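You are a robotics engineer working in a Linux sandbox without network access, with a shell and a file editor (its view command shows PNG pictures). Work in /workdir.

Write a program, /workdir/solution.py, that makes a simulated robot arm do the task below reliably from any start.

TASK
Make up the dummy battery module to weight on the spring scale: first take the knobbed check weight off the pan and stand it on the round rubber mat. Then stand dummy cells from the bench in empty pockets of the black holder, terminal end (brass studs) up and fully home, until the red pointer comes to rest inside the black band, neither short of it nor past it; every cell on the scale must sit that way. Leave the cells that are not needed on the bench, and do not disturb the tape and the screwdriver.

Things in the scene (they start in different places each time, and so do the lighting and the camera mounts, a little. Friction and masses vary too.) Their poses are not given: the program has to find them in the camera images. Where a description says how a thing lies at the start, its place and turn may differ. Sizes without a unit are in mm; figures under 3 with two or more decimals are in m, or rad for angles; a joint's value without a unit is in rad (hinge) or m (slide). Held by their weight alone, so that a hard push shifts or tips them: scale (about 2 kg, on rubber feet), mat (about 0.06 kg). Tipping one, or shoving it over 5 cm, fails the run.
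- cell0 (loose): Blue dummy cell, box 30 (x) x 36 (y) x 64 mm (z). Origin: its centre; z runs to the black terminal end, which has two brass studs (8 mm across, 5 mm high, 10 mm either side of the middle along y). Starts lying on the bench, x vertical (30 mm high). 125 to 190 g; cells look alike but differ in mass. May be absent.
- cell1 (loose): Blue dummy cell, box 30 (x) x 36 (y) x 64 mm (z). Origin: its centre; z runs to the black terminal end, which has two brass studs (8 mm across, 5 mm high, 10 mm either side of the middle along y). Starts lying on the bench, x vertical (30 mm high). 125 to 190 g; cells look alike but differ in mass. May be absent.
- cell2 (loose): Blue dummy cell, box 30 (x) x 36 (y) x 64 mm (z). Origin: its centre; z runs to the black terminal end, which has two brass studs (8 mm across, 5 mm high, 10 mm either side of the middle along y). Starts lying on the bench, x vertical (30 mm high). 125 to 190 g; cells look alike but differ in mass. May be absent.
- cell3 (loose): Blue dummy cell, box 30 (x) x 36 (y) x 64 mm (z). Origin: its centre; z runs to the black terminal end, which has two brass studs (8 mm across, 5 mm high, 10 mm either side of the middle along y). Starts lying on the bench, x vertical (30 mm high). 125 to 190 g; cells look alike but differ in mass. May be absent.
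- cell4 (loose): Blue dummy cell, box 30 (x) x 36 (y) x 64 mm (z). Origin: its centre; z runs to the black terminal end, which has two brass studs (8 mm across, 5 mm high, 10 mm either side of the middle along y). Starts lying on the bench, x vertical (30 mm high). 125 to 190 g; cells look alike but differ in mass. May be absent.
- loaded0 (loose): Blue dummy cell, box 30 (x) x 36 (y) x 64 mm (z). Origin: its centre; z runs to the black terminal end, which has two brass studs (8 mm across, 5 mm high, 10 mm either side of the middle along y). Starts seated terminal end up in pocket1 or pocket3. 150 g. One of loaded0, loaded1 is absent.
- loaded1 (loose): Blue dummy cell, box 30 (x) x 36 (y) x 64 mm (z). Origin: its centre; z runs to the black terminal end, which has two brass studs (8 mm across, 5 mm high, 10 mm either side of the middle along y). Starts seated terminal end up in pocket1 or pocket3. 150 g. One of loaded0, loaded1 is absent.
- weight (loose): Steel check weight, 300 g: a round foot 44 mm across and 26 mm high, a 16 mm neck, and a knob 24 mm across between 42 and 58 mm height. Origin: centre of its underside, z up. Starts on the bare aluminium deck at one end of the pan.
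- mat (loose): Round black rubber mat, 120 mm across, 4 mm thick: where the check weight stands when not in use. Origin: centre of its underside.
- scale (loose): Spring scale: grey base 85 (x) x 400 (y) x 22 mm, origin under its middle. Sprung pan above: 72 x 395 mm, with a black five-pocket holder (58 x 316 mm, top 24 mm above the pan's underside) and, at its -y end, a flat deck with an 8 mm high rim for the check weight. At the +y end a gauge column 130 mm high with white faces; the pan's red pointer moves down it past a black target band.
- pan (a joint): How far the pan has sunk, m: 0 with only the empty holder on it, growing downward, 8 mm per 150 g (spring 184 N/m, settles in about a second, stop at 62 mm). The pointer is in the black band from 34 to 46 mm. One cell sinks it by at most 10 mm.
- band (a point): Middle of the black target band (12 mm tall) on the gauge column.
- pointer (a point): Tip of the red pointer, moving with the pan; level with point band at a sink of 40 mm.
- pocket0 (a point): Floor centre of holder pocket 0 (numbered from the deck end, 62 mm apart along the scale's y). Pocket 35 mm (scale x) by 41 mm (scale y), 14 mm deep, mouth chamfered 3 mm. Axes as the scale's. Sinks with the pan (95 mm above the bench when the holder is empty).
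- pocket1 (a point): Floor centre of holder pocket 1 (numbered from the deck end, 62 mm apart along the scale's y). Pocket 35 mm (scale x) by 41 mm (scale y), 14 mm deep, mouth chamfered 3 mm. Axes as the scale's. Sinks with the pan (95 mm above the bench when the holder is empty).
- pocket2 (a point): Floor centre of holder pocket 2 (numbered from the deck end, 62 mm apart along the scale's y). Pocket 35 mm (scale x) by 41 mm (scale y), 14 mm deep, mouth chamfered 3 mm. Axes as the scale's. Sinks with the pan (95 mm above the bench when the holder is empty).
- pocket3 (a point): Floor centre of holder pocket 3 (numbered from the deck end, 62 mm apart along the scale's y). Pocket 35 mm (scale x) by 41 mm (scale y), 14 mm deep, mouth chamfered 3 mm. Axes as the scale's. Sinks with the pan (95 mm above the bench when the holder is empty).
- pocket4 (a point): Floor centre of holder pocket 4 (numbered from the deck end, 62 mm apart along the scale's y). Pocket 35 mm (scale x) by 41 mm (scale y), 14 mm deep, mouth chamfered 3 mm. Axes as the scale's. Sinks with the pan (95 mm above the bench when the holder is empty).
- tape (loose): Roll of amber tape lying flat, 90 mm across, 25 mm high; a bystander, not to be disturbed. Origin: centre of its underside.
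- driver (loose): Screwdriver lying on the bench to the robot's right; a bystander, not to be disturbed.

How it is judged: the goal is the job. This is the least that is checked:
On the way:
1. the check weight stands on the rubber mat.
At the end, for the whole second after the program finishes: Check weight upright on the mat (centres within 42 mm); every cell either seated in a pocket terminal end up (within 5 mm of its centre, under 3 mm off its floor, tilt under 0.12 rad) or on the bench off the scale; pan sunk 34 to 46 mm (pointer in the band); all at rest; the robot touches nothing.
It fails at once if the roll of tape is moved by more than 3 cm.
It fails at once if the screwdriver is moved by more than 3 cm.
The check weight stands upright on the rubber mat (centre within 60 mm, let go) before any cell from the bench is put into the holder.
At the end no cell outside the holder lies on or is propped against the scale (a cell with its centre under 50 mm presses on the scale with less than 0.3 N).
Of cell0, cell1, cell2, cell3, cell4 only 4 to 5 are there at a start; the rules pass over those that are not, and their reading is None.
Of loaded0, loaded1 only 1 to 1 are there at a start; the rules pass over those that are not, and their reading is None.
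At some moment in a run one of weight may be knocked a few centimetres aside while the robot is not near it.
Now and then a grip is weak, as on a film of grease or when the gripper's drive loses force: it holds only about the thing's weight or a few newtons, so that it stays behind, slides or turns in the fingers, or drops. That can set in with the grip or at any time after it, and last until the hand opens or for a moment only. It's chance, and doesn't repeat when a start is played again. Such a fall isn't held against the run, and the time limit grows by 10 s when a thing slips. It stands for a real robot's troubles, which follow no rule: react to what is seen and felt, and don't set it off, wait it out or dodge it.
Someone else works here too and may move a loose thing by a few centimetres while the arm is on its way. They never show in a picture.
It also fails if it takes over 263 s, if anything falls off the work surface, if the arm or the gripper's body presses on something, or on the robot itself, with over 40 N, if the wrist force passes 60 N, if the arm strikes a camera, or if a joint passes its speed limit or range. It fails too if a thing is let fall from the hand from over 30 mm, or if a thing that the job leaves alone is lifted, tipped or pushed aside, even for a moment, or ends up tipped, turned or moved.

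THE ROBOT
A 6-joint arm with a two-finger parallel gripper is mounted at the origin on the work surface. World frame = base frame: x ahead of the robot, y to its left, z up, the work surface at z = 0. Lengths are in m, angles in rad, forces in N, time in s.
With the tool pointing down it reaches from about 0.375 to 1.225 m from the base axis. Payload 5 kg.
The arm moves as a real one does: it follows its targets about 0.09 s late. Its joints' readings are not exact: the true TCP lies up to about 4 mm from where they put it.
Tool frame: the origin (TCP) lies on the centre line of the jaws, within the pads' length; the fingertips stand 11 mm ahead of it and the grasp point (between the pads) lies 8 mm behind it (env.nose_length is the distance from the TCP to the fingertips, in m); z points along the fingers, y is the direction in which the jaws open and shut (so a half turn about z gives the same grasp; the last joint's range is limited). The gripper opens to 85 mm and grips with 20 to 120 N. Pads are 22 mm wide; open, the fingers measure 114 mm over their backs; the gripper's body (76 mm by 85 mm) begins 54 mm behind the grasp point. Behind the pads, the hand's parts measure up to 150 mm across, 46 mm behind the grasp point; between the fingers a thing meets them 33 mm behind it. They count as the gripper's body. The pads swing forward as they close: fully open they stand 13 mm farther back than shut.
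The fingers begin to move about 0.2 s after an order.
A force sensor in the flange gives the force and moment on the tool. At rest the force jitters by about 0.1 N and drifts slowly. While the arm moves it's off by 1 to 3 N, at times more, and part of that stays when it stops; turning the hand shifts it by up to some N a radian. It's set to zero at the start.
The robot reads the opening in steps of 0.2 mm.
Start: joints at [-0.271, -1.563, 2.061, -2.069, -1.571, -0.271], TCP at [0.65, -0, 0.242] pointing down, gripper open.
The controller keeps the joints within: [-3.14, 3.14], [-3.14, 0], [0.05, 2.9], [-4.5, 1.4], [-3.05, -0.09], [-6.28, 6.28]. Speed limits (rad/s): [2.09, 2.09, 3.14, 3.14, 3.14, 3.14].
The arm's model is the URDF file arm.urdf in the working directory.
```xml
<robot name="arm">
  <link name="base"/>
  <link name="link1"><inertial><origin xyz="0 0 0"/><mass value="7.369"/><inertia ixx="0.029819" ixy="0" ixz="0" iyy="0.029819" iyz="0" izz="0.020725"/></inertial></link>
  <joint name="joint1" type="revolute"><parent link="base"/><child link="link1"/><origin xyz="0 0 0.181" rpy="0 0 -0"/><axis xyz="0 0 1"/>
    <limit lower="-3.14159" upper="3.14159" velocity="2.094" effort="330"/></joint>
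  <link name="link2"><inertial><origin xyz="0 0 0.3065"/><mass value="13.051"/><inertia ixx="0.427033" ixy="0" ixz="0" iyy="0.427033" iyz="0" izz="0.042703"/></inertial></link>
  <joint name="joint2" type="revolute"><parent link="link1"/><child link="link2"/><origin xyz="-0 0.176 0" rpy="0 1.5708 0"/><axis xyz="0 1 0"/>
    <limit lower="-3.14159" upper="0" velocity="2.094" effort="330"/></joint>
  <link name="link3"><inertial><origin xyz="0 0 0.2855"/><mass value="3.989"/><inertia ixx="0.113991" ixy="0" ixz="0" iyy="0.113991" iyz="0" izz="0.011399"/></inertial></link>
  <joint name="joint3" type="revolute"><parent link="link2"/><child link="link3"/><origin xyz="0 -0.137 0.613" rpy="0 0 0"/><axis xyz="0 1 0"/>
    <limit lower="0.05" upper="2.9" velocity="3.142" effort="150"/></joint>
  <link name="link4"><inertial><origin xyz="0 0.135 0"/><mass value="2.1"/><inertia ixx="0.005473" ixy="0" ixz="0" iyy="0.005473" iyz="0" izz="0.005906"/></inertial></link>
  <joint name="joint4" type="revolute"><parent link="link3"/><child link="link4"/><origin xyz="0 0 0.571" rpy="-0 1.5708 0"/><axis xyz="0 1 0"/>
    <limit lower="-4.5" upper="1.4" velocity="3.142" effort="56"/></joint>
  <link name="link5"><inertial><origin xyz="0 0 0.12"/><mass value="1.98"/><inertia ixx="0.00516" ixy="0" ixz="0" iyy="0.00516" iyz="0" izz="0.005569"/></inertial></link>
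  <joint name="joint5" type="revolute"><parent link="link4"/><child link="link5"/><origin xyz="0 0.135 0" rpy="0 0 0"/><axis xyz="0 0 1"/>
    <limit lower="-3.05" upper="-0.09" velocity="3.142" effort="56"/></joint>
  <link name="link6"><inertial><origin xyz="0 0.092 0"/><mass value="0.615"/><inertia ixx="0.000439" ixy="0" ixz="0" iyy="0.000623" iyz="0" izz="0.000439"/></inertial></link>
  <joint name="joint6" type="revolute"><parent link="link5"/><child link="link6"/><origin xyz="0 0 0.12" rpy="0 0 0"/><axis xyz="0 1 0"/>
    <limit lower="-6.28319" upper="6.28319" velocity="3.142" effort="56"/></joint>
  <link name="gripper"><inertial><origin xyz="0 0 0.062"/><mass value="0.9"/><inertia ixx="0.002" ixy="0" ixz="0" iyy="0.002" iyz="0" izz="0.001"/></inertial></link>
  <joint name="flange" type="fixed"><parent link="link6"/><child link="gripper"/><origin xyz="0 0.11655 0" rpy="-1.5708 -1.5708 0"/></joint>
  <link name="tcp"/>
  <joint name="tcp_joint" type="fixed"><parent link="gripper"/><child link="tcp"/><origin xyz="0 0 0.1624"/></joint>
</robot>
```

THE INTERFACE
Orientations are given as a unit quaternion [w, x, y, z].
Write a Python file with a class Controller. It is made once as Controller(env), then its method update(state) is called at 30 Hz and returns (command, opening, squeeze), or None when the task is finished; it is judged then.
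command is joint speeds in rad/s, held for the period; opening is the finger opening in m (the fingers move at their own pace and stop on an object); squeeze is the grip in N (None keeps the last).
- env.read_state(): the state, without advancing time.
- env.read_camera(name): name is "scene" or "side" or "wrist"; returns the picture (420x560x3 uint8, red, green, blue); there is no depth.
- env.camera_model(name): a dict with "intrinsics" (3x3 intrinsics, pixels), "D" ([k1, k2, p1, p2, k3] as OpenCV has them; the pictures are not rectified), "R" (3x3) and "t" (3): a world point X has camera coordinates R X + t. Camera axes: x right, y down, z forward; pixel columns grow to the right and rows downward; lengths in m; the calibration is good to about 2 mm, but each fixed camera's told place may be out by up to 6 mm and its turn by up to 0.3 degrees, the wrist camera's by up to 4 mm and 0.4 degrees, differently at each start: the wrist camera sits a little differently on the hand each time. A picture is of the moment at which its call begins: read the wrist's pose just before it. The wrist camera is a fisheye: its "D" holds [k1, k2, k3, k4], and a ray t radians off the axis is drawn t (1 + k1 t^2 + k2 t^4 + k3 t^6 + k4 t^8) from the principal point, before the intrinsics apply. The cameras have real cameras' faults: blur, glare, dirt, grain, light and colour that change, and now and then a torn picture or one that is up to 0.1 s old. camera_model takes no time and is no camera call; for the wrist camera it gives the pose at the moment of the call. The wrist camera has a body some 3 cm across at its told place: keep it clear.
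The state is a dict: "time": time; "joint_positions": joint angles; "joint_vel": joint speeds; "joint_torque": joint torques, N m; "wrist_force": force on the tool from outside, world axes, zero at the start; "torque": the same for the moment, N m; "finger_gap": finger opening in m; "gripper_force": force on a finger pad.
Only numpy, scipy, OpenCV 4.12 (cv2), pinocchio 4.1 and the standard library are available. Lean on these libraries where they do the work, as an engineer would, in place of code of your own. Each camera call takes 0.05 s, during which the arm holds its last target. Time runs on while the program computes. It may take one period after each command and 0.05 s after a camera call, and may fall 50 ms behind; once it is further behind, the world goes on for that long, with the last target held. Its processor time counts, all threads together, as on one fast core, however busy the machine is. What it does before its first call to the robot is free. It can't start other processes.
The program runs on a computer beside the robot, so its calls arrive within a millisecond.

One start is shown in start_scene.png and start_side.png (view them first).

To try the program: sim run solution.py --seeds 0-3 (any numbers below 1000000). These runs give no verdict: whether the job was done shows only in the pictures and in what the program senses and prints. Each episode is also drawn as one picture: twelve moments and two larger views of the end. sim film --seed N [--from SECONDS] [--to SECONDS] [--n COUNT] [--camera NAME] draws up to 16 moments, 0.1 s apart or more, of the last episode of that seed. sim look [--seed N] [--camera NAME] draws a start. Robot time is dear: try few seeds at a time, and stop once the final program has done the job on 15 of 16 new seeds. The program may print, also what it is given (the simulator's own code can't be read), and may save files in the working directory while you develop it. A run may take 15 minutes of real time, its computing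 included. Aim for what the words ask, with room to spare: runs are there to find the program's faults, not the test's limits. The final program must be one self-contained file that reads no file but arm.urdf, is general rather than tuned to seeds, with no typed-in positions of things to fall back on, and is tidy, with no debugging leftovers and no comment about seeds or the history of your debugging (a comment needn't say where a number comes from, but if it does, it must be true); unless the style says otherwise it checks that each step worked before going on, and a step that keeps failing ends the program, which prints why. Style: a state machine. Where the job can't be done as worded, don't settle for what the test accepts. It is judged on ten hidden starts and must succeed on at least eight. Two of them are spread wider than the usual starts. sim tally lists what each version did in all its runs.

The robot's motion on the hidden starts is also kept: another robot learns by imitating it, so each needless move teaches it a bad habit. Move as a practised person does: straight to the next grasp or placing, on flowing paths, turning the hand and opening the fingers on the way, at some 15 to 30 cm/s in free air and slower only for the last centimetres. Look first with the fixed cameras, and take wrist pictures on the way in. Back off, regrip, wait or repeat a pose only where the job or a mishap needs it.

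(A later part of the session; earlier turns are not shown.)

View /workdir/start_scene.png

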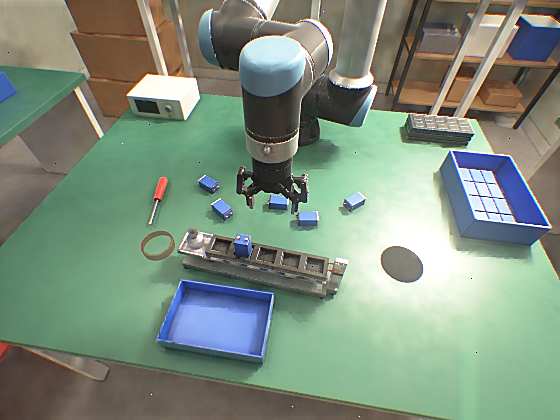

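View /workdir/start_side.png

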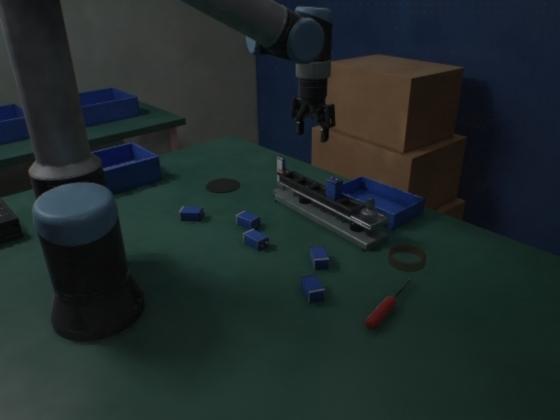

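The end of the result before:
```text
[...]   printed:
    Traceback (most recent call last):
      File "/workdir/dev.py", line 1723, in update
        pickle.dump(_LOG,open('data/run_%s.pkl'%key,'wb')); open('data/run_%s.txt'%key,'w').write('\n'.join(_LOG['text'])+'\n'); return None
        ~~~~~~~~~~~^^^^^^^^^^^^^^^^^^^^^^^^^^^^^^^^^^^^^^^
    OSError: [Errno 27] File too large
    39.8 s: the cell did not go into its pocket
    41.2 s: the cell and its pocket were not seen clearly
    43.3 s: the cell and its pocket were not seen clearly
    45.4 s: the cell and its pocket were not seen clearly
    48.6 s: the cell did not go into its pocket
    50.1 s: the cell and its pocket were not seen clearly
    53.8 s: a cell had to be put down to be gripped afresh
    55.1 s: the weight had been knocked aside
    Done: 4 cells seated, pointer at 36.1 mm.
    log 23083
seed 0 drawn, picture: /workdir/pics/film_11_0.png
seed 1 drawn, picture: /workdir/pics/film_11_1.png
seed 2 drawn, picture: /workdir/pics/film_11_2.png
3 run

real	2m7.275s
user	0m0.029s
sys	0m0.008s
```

```bash
cd /workdir; wc -l src/* ; ls -la data; cut -c1-190 data/run_97168.txt | awk 'NR<400' | grep -v "locate_weight/find_weight" | head -150; echo; grep -v "locate_weight/find_weight" data/run_19730.txt | cut -c1-170 | sed -n 18,110p
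```

```text
  286 src/a_geom.py
  355 src/b_vision.py
   75 src/c_cells.py
  276 src/d_arm.py
  686 src/e_ctl.py
   46 src/z_dev.py
 1724 total
total 271652
drwxr-xr-x 2 agent agent     4096 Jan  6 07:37 .
drwxr-xr-x 5 agent agent     4096 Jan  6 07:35 ..
-rw-r--r-- 1 agent agent 50849976 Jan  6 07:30 old_23083.pkl
-rw-r--r-- 1 agent agent 19249936 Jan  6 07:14 probe1.pkl
-rw-r--r-- 1 agent agent 51758207 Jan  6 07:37 run_19730.pkl
-rw-r--r-- 1 agent agent    13330 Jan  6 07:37 run_19730.txt
-rw-r--r-- 1 agent agent 67108864 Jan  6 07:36 run_23083.pkl
-rw-r--r-- 1 agent agent 51040246 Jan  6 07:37 run_97168.pkl
-rw-r--r-- 1 agent agent    13515 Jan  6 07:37 run_97168.txt
-rw-r--r-- 1 agent agent  6352570 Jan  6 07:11 start0_1333.pkl
-rw-r--r-- 1 agent agent  6352570 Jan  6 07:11 start1_1332.pkl
-rw-r--r-- 1 agent agent  6352570 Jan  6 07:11 start2_1330.pkl
-rw-r--r-- 1 agent agent  6352570 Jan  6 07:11 start3_1331.pkl
-rw-r--r-- 1 agent agent  6352570 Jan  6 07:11 start4_3186.pkl
-rw-r--r-- 1 agent agent  6352570 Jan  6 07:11 start5_3183.pkl
  0.00    fit#0 fit_mount/first_look [0] q=0.94 [646.1  -0.8 244.3] d [-3.9 -0.8  2. ] 0.0deg 
  0.00    fit#9 fit_scale/first_look [0] q=0.80 [661.7 -23.1   0.4] d [0.2 0.1 0.4] 0.0deg sink 24.0
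  0.00    fit#10 fit_scale/first_look [1] q=0.76 [653.9 -25.2   3.4] d [-7.9 -2.1  3. ] 0.0deg sink 24.0
  0.00    fit#11 fit_scale/first_look [2] q=0.69 [656.6 -25.7  -6.1] d [-5.1 -2.6 -6.5] 0.0deg sink 24.0
  0.00    fit#12 fit_mat/first_look [0, 1, 2] q=0.80 [522.5 472.4   0. ] d [ 2.5 -7.6  0. ] 0.0deg 
  0.00 > choose seated [3] cells [((493, -156, 16), 0), ((465, -259, 16), 0), ((470, 239, 16), 0), ((411, 103, 15), 0), ((438, -8, 16), 0)] 
  0.00 > reach seated [3] cells  grasp 0.04 lean 0 open 54
  2.07    fit#25 locate_weight/follow_thing [3] q=0.74 [ 640.4 -217.4   65.4] d [ 0.1 -0.  -0.1] 0.0deg 
  2.82 > grip seated [3] cells  
  2.98    fit#26 fit_scale/check_scale [4] q=0.76 [662.4 -24.3   0.5] d [ 0.7 -1.2  0.1] 0.5deg sink 23.3
  3.37 > put_down seated [3] cells  
  7.33    fit#27 fit_mat/put_down [5] q=0.94 [523.  471.5   0. ] d [ 0.5 -0.9  0. ] 0.0deg 
  9.18    fit#44 locate_weight/follow_thing [9] q=0.75 [523.3 471.5   4.2] d [0.4 0.  0.2] 0.0deg 
  9.18 > choose seated [3] cells [((465, -259, 16), 0), ((493, -154, 16), 0), ((472, 239, 15), 0), ((415, 106, 15), 0), ((439, -6, 15), 0), ((763, -200, 15), 0)] 
  9.18 > reach seated [3] cells  grasp 0.62 lean 45 open 58
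 11.50    fit#45 fit_cell/follow_thing [10] q=0.70 [468.1 236.7  14.4] d [-3.7 -2.8 -0.2] 0.9deg 
 12.28 > grip seated [3] cells  
 12.42    fit#46 fit_scale/check_scale [11] q=0.78 [662.4 -23.3   0.3] d [ 0.7 -0.2 -0. ] 0.6deg sink 7.5
 12.77 > carry seated [3] cells  
 13.50    fit#47 fit_cell/follow_held [12] q=0.77 [485.2 224.9  63.2] d [-0.4  0.4 -0.5] 0.3deg 
 14.02    fit#48 fit_cell/follow_held [13] q=0.83 [572.  166.8 115.5] d [ 0.3 -0.1 -0.4] 0.4deg 
 14.02 > seat seated [3] cells  
 15.17    fit#49 fit_cell/follow_held [14] q=0.81 [679.3  99.6 143.5] d [ 1.6  0.  -1. ] 2.8deg 
 15.17    fit#50 fit_scale/follow_scale [14] q=0.69 [660.9 -26.1   1.4] d [-0.8 -3.1  1. ] 0.4deg sink 7.0
 15.25    fit#51 fit_cell/follow_held [15] q=0.84 [679.5  99.6 143.5] d [ 0.2 -0.  -0.1] 0.6deg 
 15.25    fit#52 fit_scale/follow_scale [15] q=0.69 [660.7 -26.2   1.5] d [-0.1 -0.   0.1] 0.3deg sink 7.0
 16.40    fit#53 fit_scale/follow_scale [16] q=0.61 [660.7 -25.8   0.9] d [-0.1  0.4 -0.5] 0.3deg sink 14.6
 16.72 > weigh seated [3] cells  
 16.98    fit#54 fit_scale/follow_scale [17] q=0.62 [660.9 -25.5   0.3] d [ 0.2  0.2 -0.7] 0.2deg sink 13.2
 16.98    fit#55 fit_cell/weigh [17] q=0.74 [677.1  97.5 113.2] d [ 0.7 -0.4 -0.6] 0.5deg 
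 16.98    home 4 [ 0.8 -0.3 -0.6] tilt 0.4
 16.98 > choose seated [3, 4] cells [((465, -259, 16), 0), ((493, -154, 16), 0), ((415, 106, 15), 0), ((439, -6, 15), 0), ((763, -200, 15), 0)] 
 16.98 > reach seated [3, 4] cells  grasp 0.64 lean 45 open 58
 19.19    fit#56 fit_cell/follow_thing [18] q=0.86 [438.3  -6.5  14.7] d [-0.6 -1.  -0.7] 2.6deg 
 19.98 > grip seated [3, 4] cells  
 20.11    fit#57 fit_scale/check_scale [19] q=0.78 [662.8 -23.6   0.6] d [ 2.1  2.1 -0.3] 0.3deg sink 12.9
 20.46 > carry seated [3, 4] cells  
 21.19    fit#58 fit_cell/follow_held [20] q=0.80 [449.  -8.  58.] d [ 0.2 -0.7 -0.6] 0.1deg 
 22.01    fit#59 fit_cell/follow_held [21] q=0.86 [560.1 -15.6 112.7] d [0.  0.1 0.3] 0.2deg 
 22.01 > seat seated [3, 4] cells  
 23.16    fit#60 fit_cell/follow_held [22] q=0.80 [662.4 -25.7 139.1] d [ 1.1 -0.1 -1.1] 3.0deg 
 23.16    fit#61 fit_scale/follow_scale [22] q=0.67 [659.9 -27.4   0.2] d [-0.8 -1.6 -0.7] 0.4deg sink 14.1
 23.24    fit#62 fit_cell/follow_held [23] q=0.80 [662.8 -25.8 138.9] d [ 0.4 -0.  -0.1] 0.2deg 
 23.24    fit#63 fit_scale/follow_scale [23] q=0.66 [659.9 -27.4   0. ] d [-0.   0.  -0.2] 0.4deg sink 13.9
 24.39    fit#64 fit_scale/follow_scale [24] q=0.57 [659.5 -26.6  -0.3] d [-0.4  0.7 -0.3] 0.4deg sink 21.8
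 24.71 > weigh seated [3, 4] cells  
 24.98    fit#65 fit_scale/follow_scale [25] q=0.57 [660.5 -28.7  -1.8] d [ 1.  -2.1 -1.5] 0.4deg sink 21.2
 24.98    fit#66 fit_cell/weigh [25] q=0.62 [661.1 -27.  100.4] d [ 0.5  0.9 -3.6] 0.6deg 
 24.98    home 2 [ 0.3  1.  -3.6] tilt 0.5
 24.98 ## 25.0 s: a cell was not seen to stay home
 25.69 > survey seated [3, 4, 2] cells  
 25.99    fit#67 fit_scale/survey [26, 27, 28] q=0.67 [661.9 -25.6  -1.7] d [ 2.5  1.  -1.4] 0.5deg sink 19.0
 25.99    fit#68 fit_scale/survey [26, 27, 28] q=0.70 [661.4 -26.5  -1.2] d [ 1.9  0.2 -0.9] 0.4deg sink 20.7
 25.99    fit#69 fit_scale/survey [26, 27, 28] q=0.70 [661.3 -26.5  -1.1] d [ 1.8  0.1 -0.8] 0.4deg sink 20.8
 25.99    fit#70 fit_scale/survey [26, 27, 28] q=0.69 [661.  -26.5  -0.8] d [ 1.6  0.1 -0.5] 0.2deg sink 21.4
 25.99    fit#71 fit_scale/survey [26, 27, 28] q=0.56 [661.7 -24.4  -1.4] d [ 2.3  2.3 -1.1] 0.5deg sink 39.7
 25.99    fit#72 fit_scale/survey [26, 27, 28] q=0.55 [661.2 -26.1  -1. ] d [ 1.7  0.5 -0.7] 0.4deg sink 39.8
 25.99    fit#73 fit_scale/survey [26, 27, 28] q=0.53 [659.8 -27.    0.2] d [ 0.3 -0.4  0.5] 0.2deg sink 46.4
 25.99    fit#74 fit_scale/check_scale [26, 27, 28] q=0.70 [661.4 -26.5  -1.2] d [ 1.9  0.1 -0.9] 0.4deg sink 20.8
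 25.99    fit#75 fit_cell/find_seated [26, 27, 28] q=0.79 [659.2 -26.6 106. ] d [-0.5 -0.6 -0. ] 0.4deg 
 25.99    home 2 [-0.4 -0.7 -0. ] tilt 0.4
 25.99    fit#76 fit_cell/find_seated [26, 27, 28] q=0.78 [668.5  36.6 105.3] d [ 1.4  1.  -0.4] 0.6deg 
 25.99    home 3 [ 1.2  1.2 -0.4] tilt 0.2
 25.99    fit#77 fit_cell/find_seated [26, 27, 28] q=0.80 [675.1  97.4 104.6] d [ 0.4  0.3 -0.7] 0.4deg 
 25.99    home 4 [ 0.4  0.4 -0.7] tilt 0.3
 25.99 ## 26.0 s: a cell is missing
 25.99 > stand_back seated [2, 3, 4] cells  
 34.80 > survey seated [2, 3, 4] cells  
 35.10    fit#201 fit_scale/survey [29, 30, 31] q=0.75 [662.7 -25.7  -1.3] d [ 3.3  0.9 -1. ] 0.3deg sink 18.7
 35.10    fit#202 fit_scale/survey [29, 30, 31] q=0.75 [662.8 -25.7  -1. ] d [ 3.3  0.9 -0.7] 0.3deg sink 19.3
 35.10    fit#203 fit_scale/survey [29, 30, 31] q=0.75 [662.8 -25.7  -0.6] d [ 3.3  0.9 -0.3] 0.3deg sink 19.7
 35.10    fit#204 fit_scale/survey [29, 30, 31] q=0.75 [662.8 -25.7  -0.2] d [3.3 0.9 0.1] 0.3deg sink 20.3
 35.10    fit#205 fit_scale/survey [29, 30, 31] q=0.59 [665.3 -25.1   0.2] d [5.8 1.6 0.5] 0.1deg sink 33.7
 35.10    fit#206 fit_scale/survey [29, 30, 31] q=0.56 [662.5 -26.2  -0.1] d [3.  0.4 0.1] 0.3deg sink 37.9
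 35.10    fit#207 fit_scale/survey [29, 30, 31] q=0.50 [663.6 -26.   -0.1] d [4.1 0.7 0.2] 0.0deg sink 49.8
 35.10    fit#208 fit_scale/check_scale [29, 30, 31] q=0.75 [662.8 -25.7  -0.9] d [ 3.3  0.9 -0.6] 0.4deg sink 19.4
 35.10    fit#209 fit_cell/find_seated [29, 30, 31] q=0.83 [659.9 -25.6 107.9] d [0.3 0.4 0.5] 1.6deg 
 35.10    home 2 [0.3 0.4 0.5] tilt 1.6
 35.10    fit#210 fit_cell/find_seated [29, 30, 31] q=0.83 [668.9  37.  107. ] d [1.7 1.4 0. ] 2.4deg 
 35.10    home 3 [1.5 1.6 0. ] tilt 2.4
 35.10    fit#211 fit_cell/find_seated [29, 30, 31] q=0.88 [675.1  97.2 105.7] d [ 0.4  0.1 -0.9] 1.8deg 
 35.10    home 4 [ 0.4  0.1 -0.9] tilt 1.8
 35.10 ## 35.1 s: a cell is missing
 35.10 > stand_back seated [2, 3, 4] cells  
 40.75 > survey seated [2, 3, 4] cells  
 41.05    fit#283 fit_scale/survey [32, 33, 34] q=0.73 [660.1 -26.5  -1.8] d [ 0.7  0.2 -1.5] 0.2deg sink 20.1
 41.05    fit#284 fit_scale/survey [32, 33, 34] q=0.73 [660.1 -26.5  -1.5] d [ 0.7  0.2 -1.2] 0.2deg sink 20.7
 41.05    fit#285 fit_scale/survey [32, 33, 34] q=0.73 [660.1 -26.5  -1.1] d [ 0.6  0.1 -0.9] 0.2deg sink 21.2
 41.05    fit#286 fit_scale/survey [32, 33, 34] q=0.73 [660.2 -26.5  -0.8] d [ 0.7  0.1 -0.5] 0.2deg sink 21.7
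 41.05    fit#287 fit_scale/survey [32, 33, 34] q=0.73 [660.2 -26.5  -0.5] d [ 0.8  0.1 -0.2] 0.2deg sink 22.5
 41.05    fit#288 fit_scale/survey [32, 33, 34] q=0.59 [663.5 -26.   -0.1] d [4.1 0.7 0.2] 0.3deg sink 36.6
 41.05    fit#289 fit_scale/survey [32, 33, 34] q=0.50 [664.8 -25.3   0.3] d [5.4 1.3 0.6] 0.5deg sink 50.5
 41.05    fit#290 fit_scale/check_scale [32, 33, 34] q=0.73 [660.1 -26.5  -1.2] d [ 0.7  0.2 -0.9] 0.2deg sink 21.1
 41.05    fit#291 fit_cell/find_seated [32, 33, 34] q=0.81 [658.7 -26.5 103.9] d [-0.9 -0.6 -1.5] 0.5deg 
 41.05    home 2 [-0.8 -0.7 -1.5] tilt 0.5
 41.05    fit#292 fit_cell/find_seated [32, 33, 34] q=0.80 [667.7  36.3 103.8] d [ 0.5  0.8 -1.2] 0.8deg 
 41.05    home 3 [ 0.4  0.8 -1.2] tilt 0.8
 41.05    fit#293 fit_cell/find_seated [32, 33, 34] q=0.80 [674.1  97.5 104. ] d [-0.5  0.4 -0.7] 0.9deg 
 41.05    home 4 [-0.6  0.3 -0.7] tilt 0.9
 41.05 > choose seated [2, 3, 4] cells [((494, -159, 16), 0), ((465, -261, 16), 0)] 
 41.05 > reach seated [2, 3, 4] cells  grasp 0.49 lean 38 open 58
 47.92    fit#389 fit_cell/follow_thing [35] q=0.85 [ 490.8 -157.3   15. ] d [-3.3  1.3 -0.6] 5.2deg 
 48.67 > grip seated [2, 3, 4] cells  
 48.83    fit#390 fit_scale/check_scale [36] q=0.74 [662.5 -23.9  -0.6] d [ 3.1  2.8 -0.3] 0.5deg sink 20.9
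 49.15 > carry seated [2, 3, 4] cells  
 49.85    fit#391 fit_cell/follow_held [37] q=0.88 [ 502.8 -156.7   61.1] d [-0.5  0.2 -0.6] 0.5deg 
 50.30    fit#392 fit_cell/follow_held [38] q=0.88 [ 559.8 -154.7  103.3] d [ 0.1 -0.1 -0.2] 0.7deg 
 50.30 > seat seated [2, 3, 4] cells  
 51.45    fit#393 fit_cell/follow_held [39] q=0.77 [ 647.1 -149.6  130.6] d [ 1.8 -0.1 -0.9] 0.8deg 
 51.45    fit#394 fit_scale/follow_scale [39] q=0.64 [658.5 -26.7  -1.3] d [-1. -0. -1.] 0.4deg sink 22.5
 51.53    fit#395 fit_cell/follow_held [40] q=0.78 [ 647.4 -149.6  130.5] d [ 0.4 -0.  -0.2] 0.9deg 
 51.53    fit#396 fit_scale/follow_scale [40] q=0.66 [658.7 -26.7  -1.4] d [ 0.2  0.  -0. ] 0.4deg sink 22.5
 52.68    fit#397 fit_scale/follow_scale [41] q=0.59 [657.4 -25.4  -1. ] d [-1.3  1.2  0.4] 0.3deg sink 31.0
 53.00 > weigh seated [2, 3, 4] cells  
 53.27    fit#398 fit_scale/follow_scale [42] q=0.56 [656.9 -25.3  -0.7] d [-0.5  0.1  0.3] 0.3deg sink 29.1
 53.27    fit#399 fit_cell/weigh [42] q=0.66 [ 642.8 -148.3   98.3] d [ 0.5 -0.3  0.5] 0.8deg 
 53.27    home 0 [ 0.6 -0.2  0.5] tilt 0.7
 53.27 > choose seated [2, 3, 4, 0] cells [((465, -261, 16), 0)] 
 53.27 > reach seated [2, 3, 4, 0] cells  grasp 0.65 lean 45 open 58
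 55.42    fit#400 fit_cell/follow_thing [43] q=0.84 [ 464.5 -261.7   15.3] d [-0.9 -0.8 -0.5] 2.0deg 
 56.17 > grip seated [2, 3, 4, 0] cells  
 56.33    fit#401 fit_scale/check_scale [44] q=0.74 [662.1 -24.1  -1.2] d [ 4.7  1.3 -0.3] 0.7deg sink 28.8
 56.65 > carry seated [2, 3, 4, 0] cells  
 57.35    fit#402 fit_cell/follow_held [45] q=0.81 [ 469.8 -253.1   56.8] d [ 0.1 -0.5 -0.2] 0.2deg 
 58.17    fit#403 fit_cell/follow_held [46] q=0.89 [ 536.7 -144.8  107. ] d [ 0.7  0.2 -0.4] 0.2deg 
 58.17 > seat seated [2, 3, 4, 0] cells  
 59.32    fit#404 fit_cell/follow_held [47] q=0.77 [651.9 -86.9 121.4] d [ 1.  -0.1 -1. ] 3.0deg 
 59.32    fit#405 fit_scale/follow_scale [47] q=0.67 [658.8 -26.5  -0.2] d [ 1.5 -1.1  0.8] 0.4deg sink 30.0
 59.40    fit#406 fit_cell/follow_held [48] q=0.78 [652.2 -86.9 121.3] d [ 0.3 -0.  -0.2] 0.3deg 
 59.40    fit#407 fit_scale/follow_scale [48] q=0.68 [658.8 -26.4  -0.1] d [-0.   0.1  0.1] 0.4deg sink 29.9
 60.55    fit#408 fit_scale/follow_scale [49] q=0.58 [658.4 -26.4  -0.5] d [-0.4  0.  -0.5] 0.4deg sink 38.0
 60.87 > weigh seated [2, 3, 4, 0] cells  
 61.13    fit#409 fit_scale/follow_scale [50] q=0.59 [659.1 -26.3  -1.5] d [ 0.7  0.  -1. ] 0.5deg sink 38.9
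 61.13    fit#410 fit_cell/weigh [50] q=0.64 [652.1 -87.5  87. ] d [ 0.6 -0.3 -0. ] 0.3deg 
 61.13    home 1 [ 0.6 -0.2 -0. ] tilt 0.2
 61.85    fit#411 fit_scale/follow_scale [51] q=0.68 [659.3 -27.5  -0.7] d [ 0.9 -1.2 -0.2] 0.4deg sink 39.1
 61.85    pointer 39.5 fit 39.08
 61.93    fit#412 fit_scale/follow_scale [52] q=0.68 [659.3 -26.9  -0.6] d [0.  0.7 0.1] 0.5deg sink 39.0
 61.93    pointer 39.5 fit 39.02
 62.02    fit#413 fit_scale/follow_scale [53] q=0.68 [659.3 -27.   -0.7] d [ 0.  -0.1 -0. ] 0.5deg sink 39.0
 62.02    pointer 39.5 fit 39.02
 62.02 > choose seated [2, 3, 4, 0, 1] cells [] 
 62.02 > inspect seated [2, 3, 4, 0, 1] cells  
 62.13    fit#414 fit_mat/inspect [54, 55, 56] q=0.95 [524.  471.7   0. ] d [0.9 0.2 0. ] 0.0deg 
 62.13 ## 62.1 s: the weight had been knocked aside
 62.13 > choose seated [2, 3, 4, 0, 1] cells [] 
 62.13 > reach seated [2, 3, 4, 0, 1] cells  grasp 0.25 lean 0 open 54
 64.92    fit#416 locate_weight/follow_thing [57] q=0.73 [535.8 435.2   3.2] d [-0.  -0.5 -0.3] 0.0deg 
 65.70 > grip seated [2, 3, 4, 0, 1] cells  
 65.83    fit#417 fit_scale/check_scale [58] q=0.76 [662.  -24.4  -0.9] d [ 2.6  2.5 -0.2] 0.4deg sink 39.2

 12.63    fit#46 fit_scale/check_scale [11] q=0.85 [607.7  -5.1   0.1] d [-0.1 -0.1 -0.4] 0.4deg sink 7.5
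 12.98 > carry seated [3] cells  
 13.72    fit#47 fit_cell/follow_held [12] q=0.87 [460.6 259.4  61.7] d [-0.  -0.5 -0.7] 0.2deg 
 14.20    fit#48 fit_cell/follow_held [13] q=0.89 [485.6 195.4 102.6] d [ 0.2 -0.  -0.4] 0.8deg 
 14.20 > seat seated [3] cells  
 15.35    fit#49 fit_cell/follow_held [14] q=0.85 [590.8 117.7 144.7] d [-0.6  0.1  0.1] 0.1deg 
 15.35    fit#50 fit_scale/follow_scale [14] q=0.71 [609.1  -6.6   2. ] d [ 1.3 -1.6  1.5] 0.4deg sink 7.3
 15.43    fit#51 fit_cell/follow_held [15] q=0.84 [590.8 117.7 144.7] d [-0.1  0.   0.1] 0.1deg 
 15.43    fit#52 fit_scale/follow_scale [15] q=0.72 [609.   -6.7   2.2] d [-0.1 -0.1  0.2] 0.4deg sink 7.5
 16.58    fit#53 fit_scale/follow_scale [16] q=0.66 [608.4  -6.5   2.3] d [-0.6  0.2  0.1] 0.4deg sink 15.6
 16.90 > weigh seated [3] cells  
 17.17    fit#54 fit_scale/follow_scale [17] q=0.66 [608.5  -6.6   2.1] d [ 0.2 -0.1 -0.2] 0.4deg sink 14.9
 17.17    fit#55 fit_cell/weigh [17] q=0.75 [592.6 117.  112.8] d [ 1.   0.  -0.6] 0.9deg 
 17.17    home 4 [ 1.  -0.1 -0.6] tilt 0.8
 17.17 > choose seated [3, 4] cells [((410, -143, 16), 0), ((418, 122, 14), 0), ((499, -241, 15), 0), ((510, -45, 15), 0)] 
 17.17 > reach seated [3, 4] cells  grasp 0.59 lean 45 open 58
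 19.15    fit#56 fit_cell/follow_thing [18] q=0.84 [415.3 122.3  14. ] d [-2.6  0.4 -0.2] 1.5deg 
 19.93 > grip seated [3, 4] cells  
 20.07    fit#57 fit_scale/check_scale [19] q=0.87 [609.   -5.3   1.8] d [ 0.6  1.2 -0.5] 0.2deg sink 14.6
 20.42 > carry seated [3, 4] cells  
 21.15    fit#58 fit_cell/follow_held [20] q=0.76 [423.4 112.3  59.6] d [-0.3  0.4 -0.3] 0.5deg 
 21.80    fit#59 fit_cell/follow_held [21] q=0.82 [485.   41.6 110.8] d [ 0.2 -0.3 -0.4] 0.3deg 
 21.80 > seat seated [3, 4] cells  
 22.95    fit#60 fit_cell/follow_held [22] q=0.82 [609.6  -5.8 138.9] d [ 0.6  0.3 -0.6] 2.2deg 
 22.95    fit#61 fit_scale/follow_scale [22] q=0.69 [608.2  -7.6   0.2] d [-0.2 -1.1 -2.1] 0.3deg sink 14.2
 23.03    fit#62 fit_cell/follow_held [23] q=0.82 [610.1  -5.8 138.6] d [ 0.5  0.  -0.3] 0.4deg 
 23.03    fit#63 fit_scale/follow_scale [23] q=0.69 [608.6  -7.   -0.4] d [ 0.4  0.6 -0.7] 0.1deg sink 12.7
 24.18    fit#64 fit_scale/follow_scale [24] q=0.65 [607.9  -7.5  -0.2] d [-0.7 -0.5  0.3] 0.2deg sink 39.3
 24.18 ## 24.2 s: the cell did not go into its pocket
 24.18 > seat seated [3, 4] cells  
 25.17    fit#65 fit_cell/follow_held [25] q=0.86 [605.2  -7.5 134.9] d [-3.6 -0.2 -4.4] 2.6deg 
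 25.17    fit#66 fit_scale/follow_scale [25] q=0.69 [608.   -8.    0.5] d [ 0.  -0.5  0.6] 0.2deg sink 14.5
 25.25    fit#67 fit_cell/follow_held [26] q=0.90 [604.9  -7.6 135. ] d [-0.3 -0.1  0.1] 0.9deg 
 25.25    fit#68 fit_scale/follow_scale [26] q=0.70 [608.   -8.2   0.4] d [ 0.1 -0.1 -0. ] 0.2deg sink 14.5
 26.40    fit#69 fit_scale/follow_scale [27] q=0.61 [607.4  -7.7   0.4] d [-0.6  0.5 -0.1] 0.3deg sink 22.9
 26.72 > weigh seated [3, 4] cells  
 26.98    fit#70 fit_scale/follow_scale [28] q=0.62 [607.7  -7.1  -0.4] d [ 0.4  0.6 -0.8] 0.3deg sink 23.0
 26.98    fit#71 fit_cell/weigh [28] q=0.85 [608.2  -7.5 103.2] d [ 0.4 -0.9 -0.4] 0.5deg 
 26.98    home 2 [ 0.3 -0.9 -0.4] tilt 0.4
 26.98 > choose seated [3, 4, 2] cells [((410, -143, 16), 0), ((499, -241, 15), 0), ((510, -45, 15), 0)] 
 26.98 > reach seated [3, 4, 2] cells  grasp 0.56 lean 45 open 58
 28.87    fit#72 fit_cell/follow_thing [29] q=0.82 [ 496.3 -243.6   14.5] d [-3.2 -2.7 -0.9] 0.1deg 
 29.62 > grip seated [3, 4, 2] cells  
 29.78    fit#73 fit_scale/check_scale [30] q=0.81 [608.7  -5.5   0.1] d [ 1.3  2.2 -0.3] 0.1deg sink 22.7
 30.10 > carry seated [3, 4, 2] cells  
 30.80    fit#74 fit_cell/follow_held [31] q=0.82 [ 504.1 -234.8   57.7] d [-1.1  0.8 -2.4] 2.4deg 
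 31.32    fit#75 fit_cell/follow_held [32] q=0.85 [ 557.4 -190.2  103.4] d [ 0.3 -0.  -0.7] 0.4deg 
 31.32 > seat seated [3, 4, 2] cells  
 32.47    fit#76 fit_cell/follow_held [33] q=0.83 [ 626.8 -130.   128.9] d [-0.3  0.   0. ] 0.1deg 
 32.47    fit#77 fit_scale/follow_scale [33] q=0.68 [606.5  -7.6  -0.7] d [-0.8  0.2 -1. ] 0.4deg sink 24.5
 32.55    fit#78 fit_cell/follow_held [34] q=0.85 [ 626.8 -130.   129. ] d [-0.1 -0.1  0. ] 0.4deg 
 32.55    fit#79 fit_scale/follow_scale [34] q=0.69 [608.1  -6.8  -2.8] d [ 1.6  0.7 -2.2] 0.1deg sink 20.6
 32.63    fit#80 fit_cell/follow_held [35] q=0.86 [ 626.6 -129.9  129.1] d [-0.2  0.1  0. ] 0.1deg 
 32.63    fit#81 fit_scale/follow_scale [35] q=0.70 [608.7  -6.9  -3.7] d [ 0.5 -0.  -0.9] 0.1deg sink 20.0
 33.78    fit#82 fit_scale/follow_scale [36] q=0.65 [607.3  -6.6  -2.3] d [-1.4  0.3  1.4] 0.4deg sink 31.7
 34.10 > weigh seated [3, 4, 2] cells  
 34.37    fit#83 fit_scale/follow_scale [37] q=0.65 [606.8  -6.5  -2.1] d [-0.5  0.1  0.2] 0.1deg sink 33.5
 34.37    fit#84 fit_cell/weigh [37] q=0.83 [ 625.8 -128.7   93.2] d [0.9 0.3 1.5] 1.4deg 
 34.37    home 0 [1.  0.1 1.5] tilt 1.3
 34.37 ## 34.4 s: a cell was not seen to stay home
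 35.05 > survey seated [3, 4, 2, 0] cells  
 35.35    fit#85 fit_scale/survey [38, 39, 40] q=0.55 [609.2  -4.8  -3.4] d [ 1.9  1.7 -1.1] 0.1deg sink 6.3
 35.35    fit#86 fit_scale/survey [38, 39, 40] q=0.68 [609.1  -5.6  -3.4] d [ 1.8  1.  -1.1] 0.1deg sink 25.7
 35.35    fit#87 fit_scale/survey [38, 39, 40] q=0.76 [608.1  -6.7  -2.3] d [ 0.8 -0.1  0.1] 0.4deg sink 30.7
 35.35    fit#88 fit_scale/survey [38, 39, 40] q=0.76 [608.   -6.8  -2.1] d [ 0.7 -0.2  0.3] 0.5deg sink 31.1
 35.35    fit#89 fit_scale/survey [38, 39, 40] q=0.76 [608.1  -6.7  -2.1] d [ 0.8 -0.2  0.3] 0.5deg sink 30.9
 35.35    fit#90 fit_scale/survey [38, 39, 40] q=0.62 [604.6 -10.3   0.9] d [-2.7 -3.7  3.2] 0.6deg sink 41.0
 35.35    fit#91 fit_scale/survey [38, 39, 40] q=0.59 [608.4  -5.8  -2.8] d [ 1.1  0.8 -0.5] 0.2deg sink 61.9
 35.35    fit#92 fit_scale/check_scale [38, 39, 40] q=0.76 [608.1  -6.8  -2.1] d [ 0.8 -0.2  0.2] 0.5deg sink 31.0
 35.35    fit#93 fit_cell/find_seated [38, 39, 40] q=0.82 [ 624.7 -129.5   94.6] d [-0.4 -0.5  0.6] 0.8deg 
 35.35    home 0 [-0.5 -0.4  0.6] tilt 0.4
 35.35    fit#94 fit_cell/find_seated [38, 39, 40] q=0.85 [607.   -7.3  93.1] d [-0.2 -0.9 -0.5] 0.8deg 
 35.35    home 2 [-0.3 -0.9 -0.5] tilt 0.6
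 35.35    fit#95 fit_cell/find_seated [38, 39, 40] q=0.83 [598.   55.5  92.4] d [-0.1  0.5 -1. ] 0.8deg 
 35.35    home 3 [-0.1  0.5 -1. ] tilt 0.2
 35.35    fit#96 fit_cell/find_seated [38, 39, 40] q=0.81 [589.2 115.9  91.8] d [ 0.  -0.5 -1.5] 1.4deg 
 35.35    home 4 [-0.1 -0.5 -1.5] tilt 1.2
 35.35 > choose seated [0, 2, 3, 4] cells [((409, -142, 15), 0), ((507, -51, 14), 0)] 
 35.35 > reach seated [0, 2, 3, 4] cells  grasp 0.56 lean 45 open 58
 46.29    fit#257 fit_cell/follow_thing [41] q=0.81 [ 406.5 -144.7   14.6] d [-2.5 -2.2 -0.8] 3.3deg 
 47.04 > grip seated [0, 2, 3, 4] cells  
 47.21    fit#258 fit_scale/check_scale [42] q=0.86 [607.6  -5.2  -2.6] d [ 0.3  1.3 -0.3] 0.5deg sink 30.8
 47.52 > carry seated [0, 2, 3, 4] cells  
 48.23    fit#259 fit_cell/follow_held [43] q=0.78 [ 417.6 -139.8   56.1] d [-0.5  0.3 -0.7] 0.2deg 
 48.81    fit#260 fit_cell/follow_held [44] q=0.88 [ 499.3 -108.2   88.5] d [ 0.2 -0.  -0.5] 0.2deg 
 48.81 > seat seated [0, 2, 3, 4] cells  
 49.96    fit#261 fit_cell/follow_held [45] q=0.83 [618.  -67.4 118. ] d [ 0.8  0.4 -0.8] 2.0deg 
 49.96    fit#262 fit_scale/follow_scale [45] q=0.66 [607.8  -6.5  -1.3] d [0.5 0.1 1. ] 0.3deg sink 33.3
 50.04    fit#263 fit_cell/follow_held [46] q=0.84 [618.6 -67.4 117.7] d [ 0.6 -0.1 -0.3] 0.8deg 
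 50.04    fit#264 fit_scale/follow_scale [46] q=0.68 [607.8  -6.3  -1.2] d [-0.1  0.1  0. ] 0.2deg sink 33.2
 51.19    fit#265 fit_scale/follow_scale [47] q=0.65 [607.6  -6.6  -1.2] d [-0.2 -0.3  0. ] 0.4deg sink 42.8
 51.51 > weigh seated [0, 2, 3, 4] cells  
 51.77    fit#266 fit_scale/follow_scale [48] q=0.63 [607.3  -7.3  -1. ] d [-0.3 -0.6  0.2] 0.4deg sink 42.7
```

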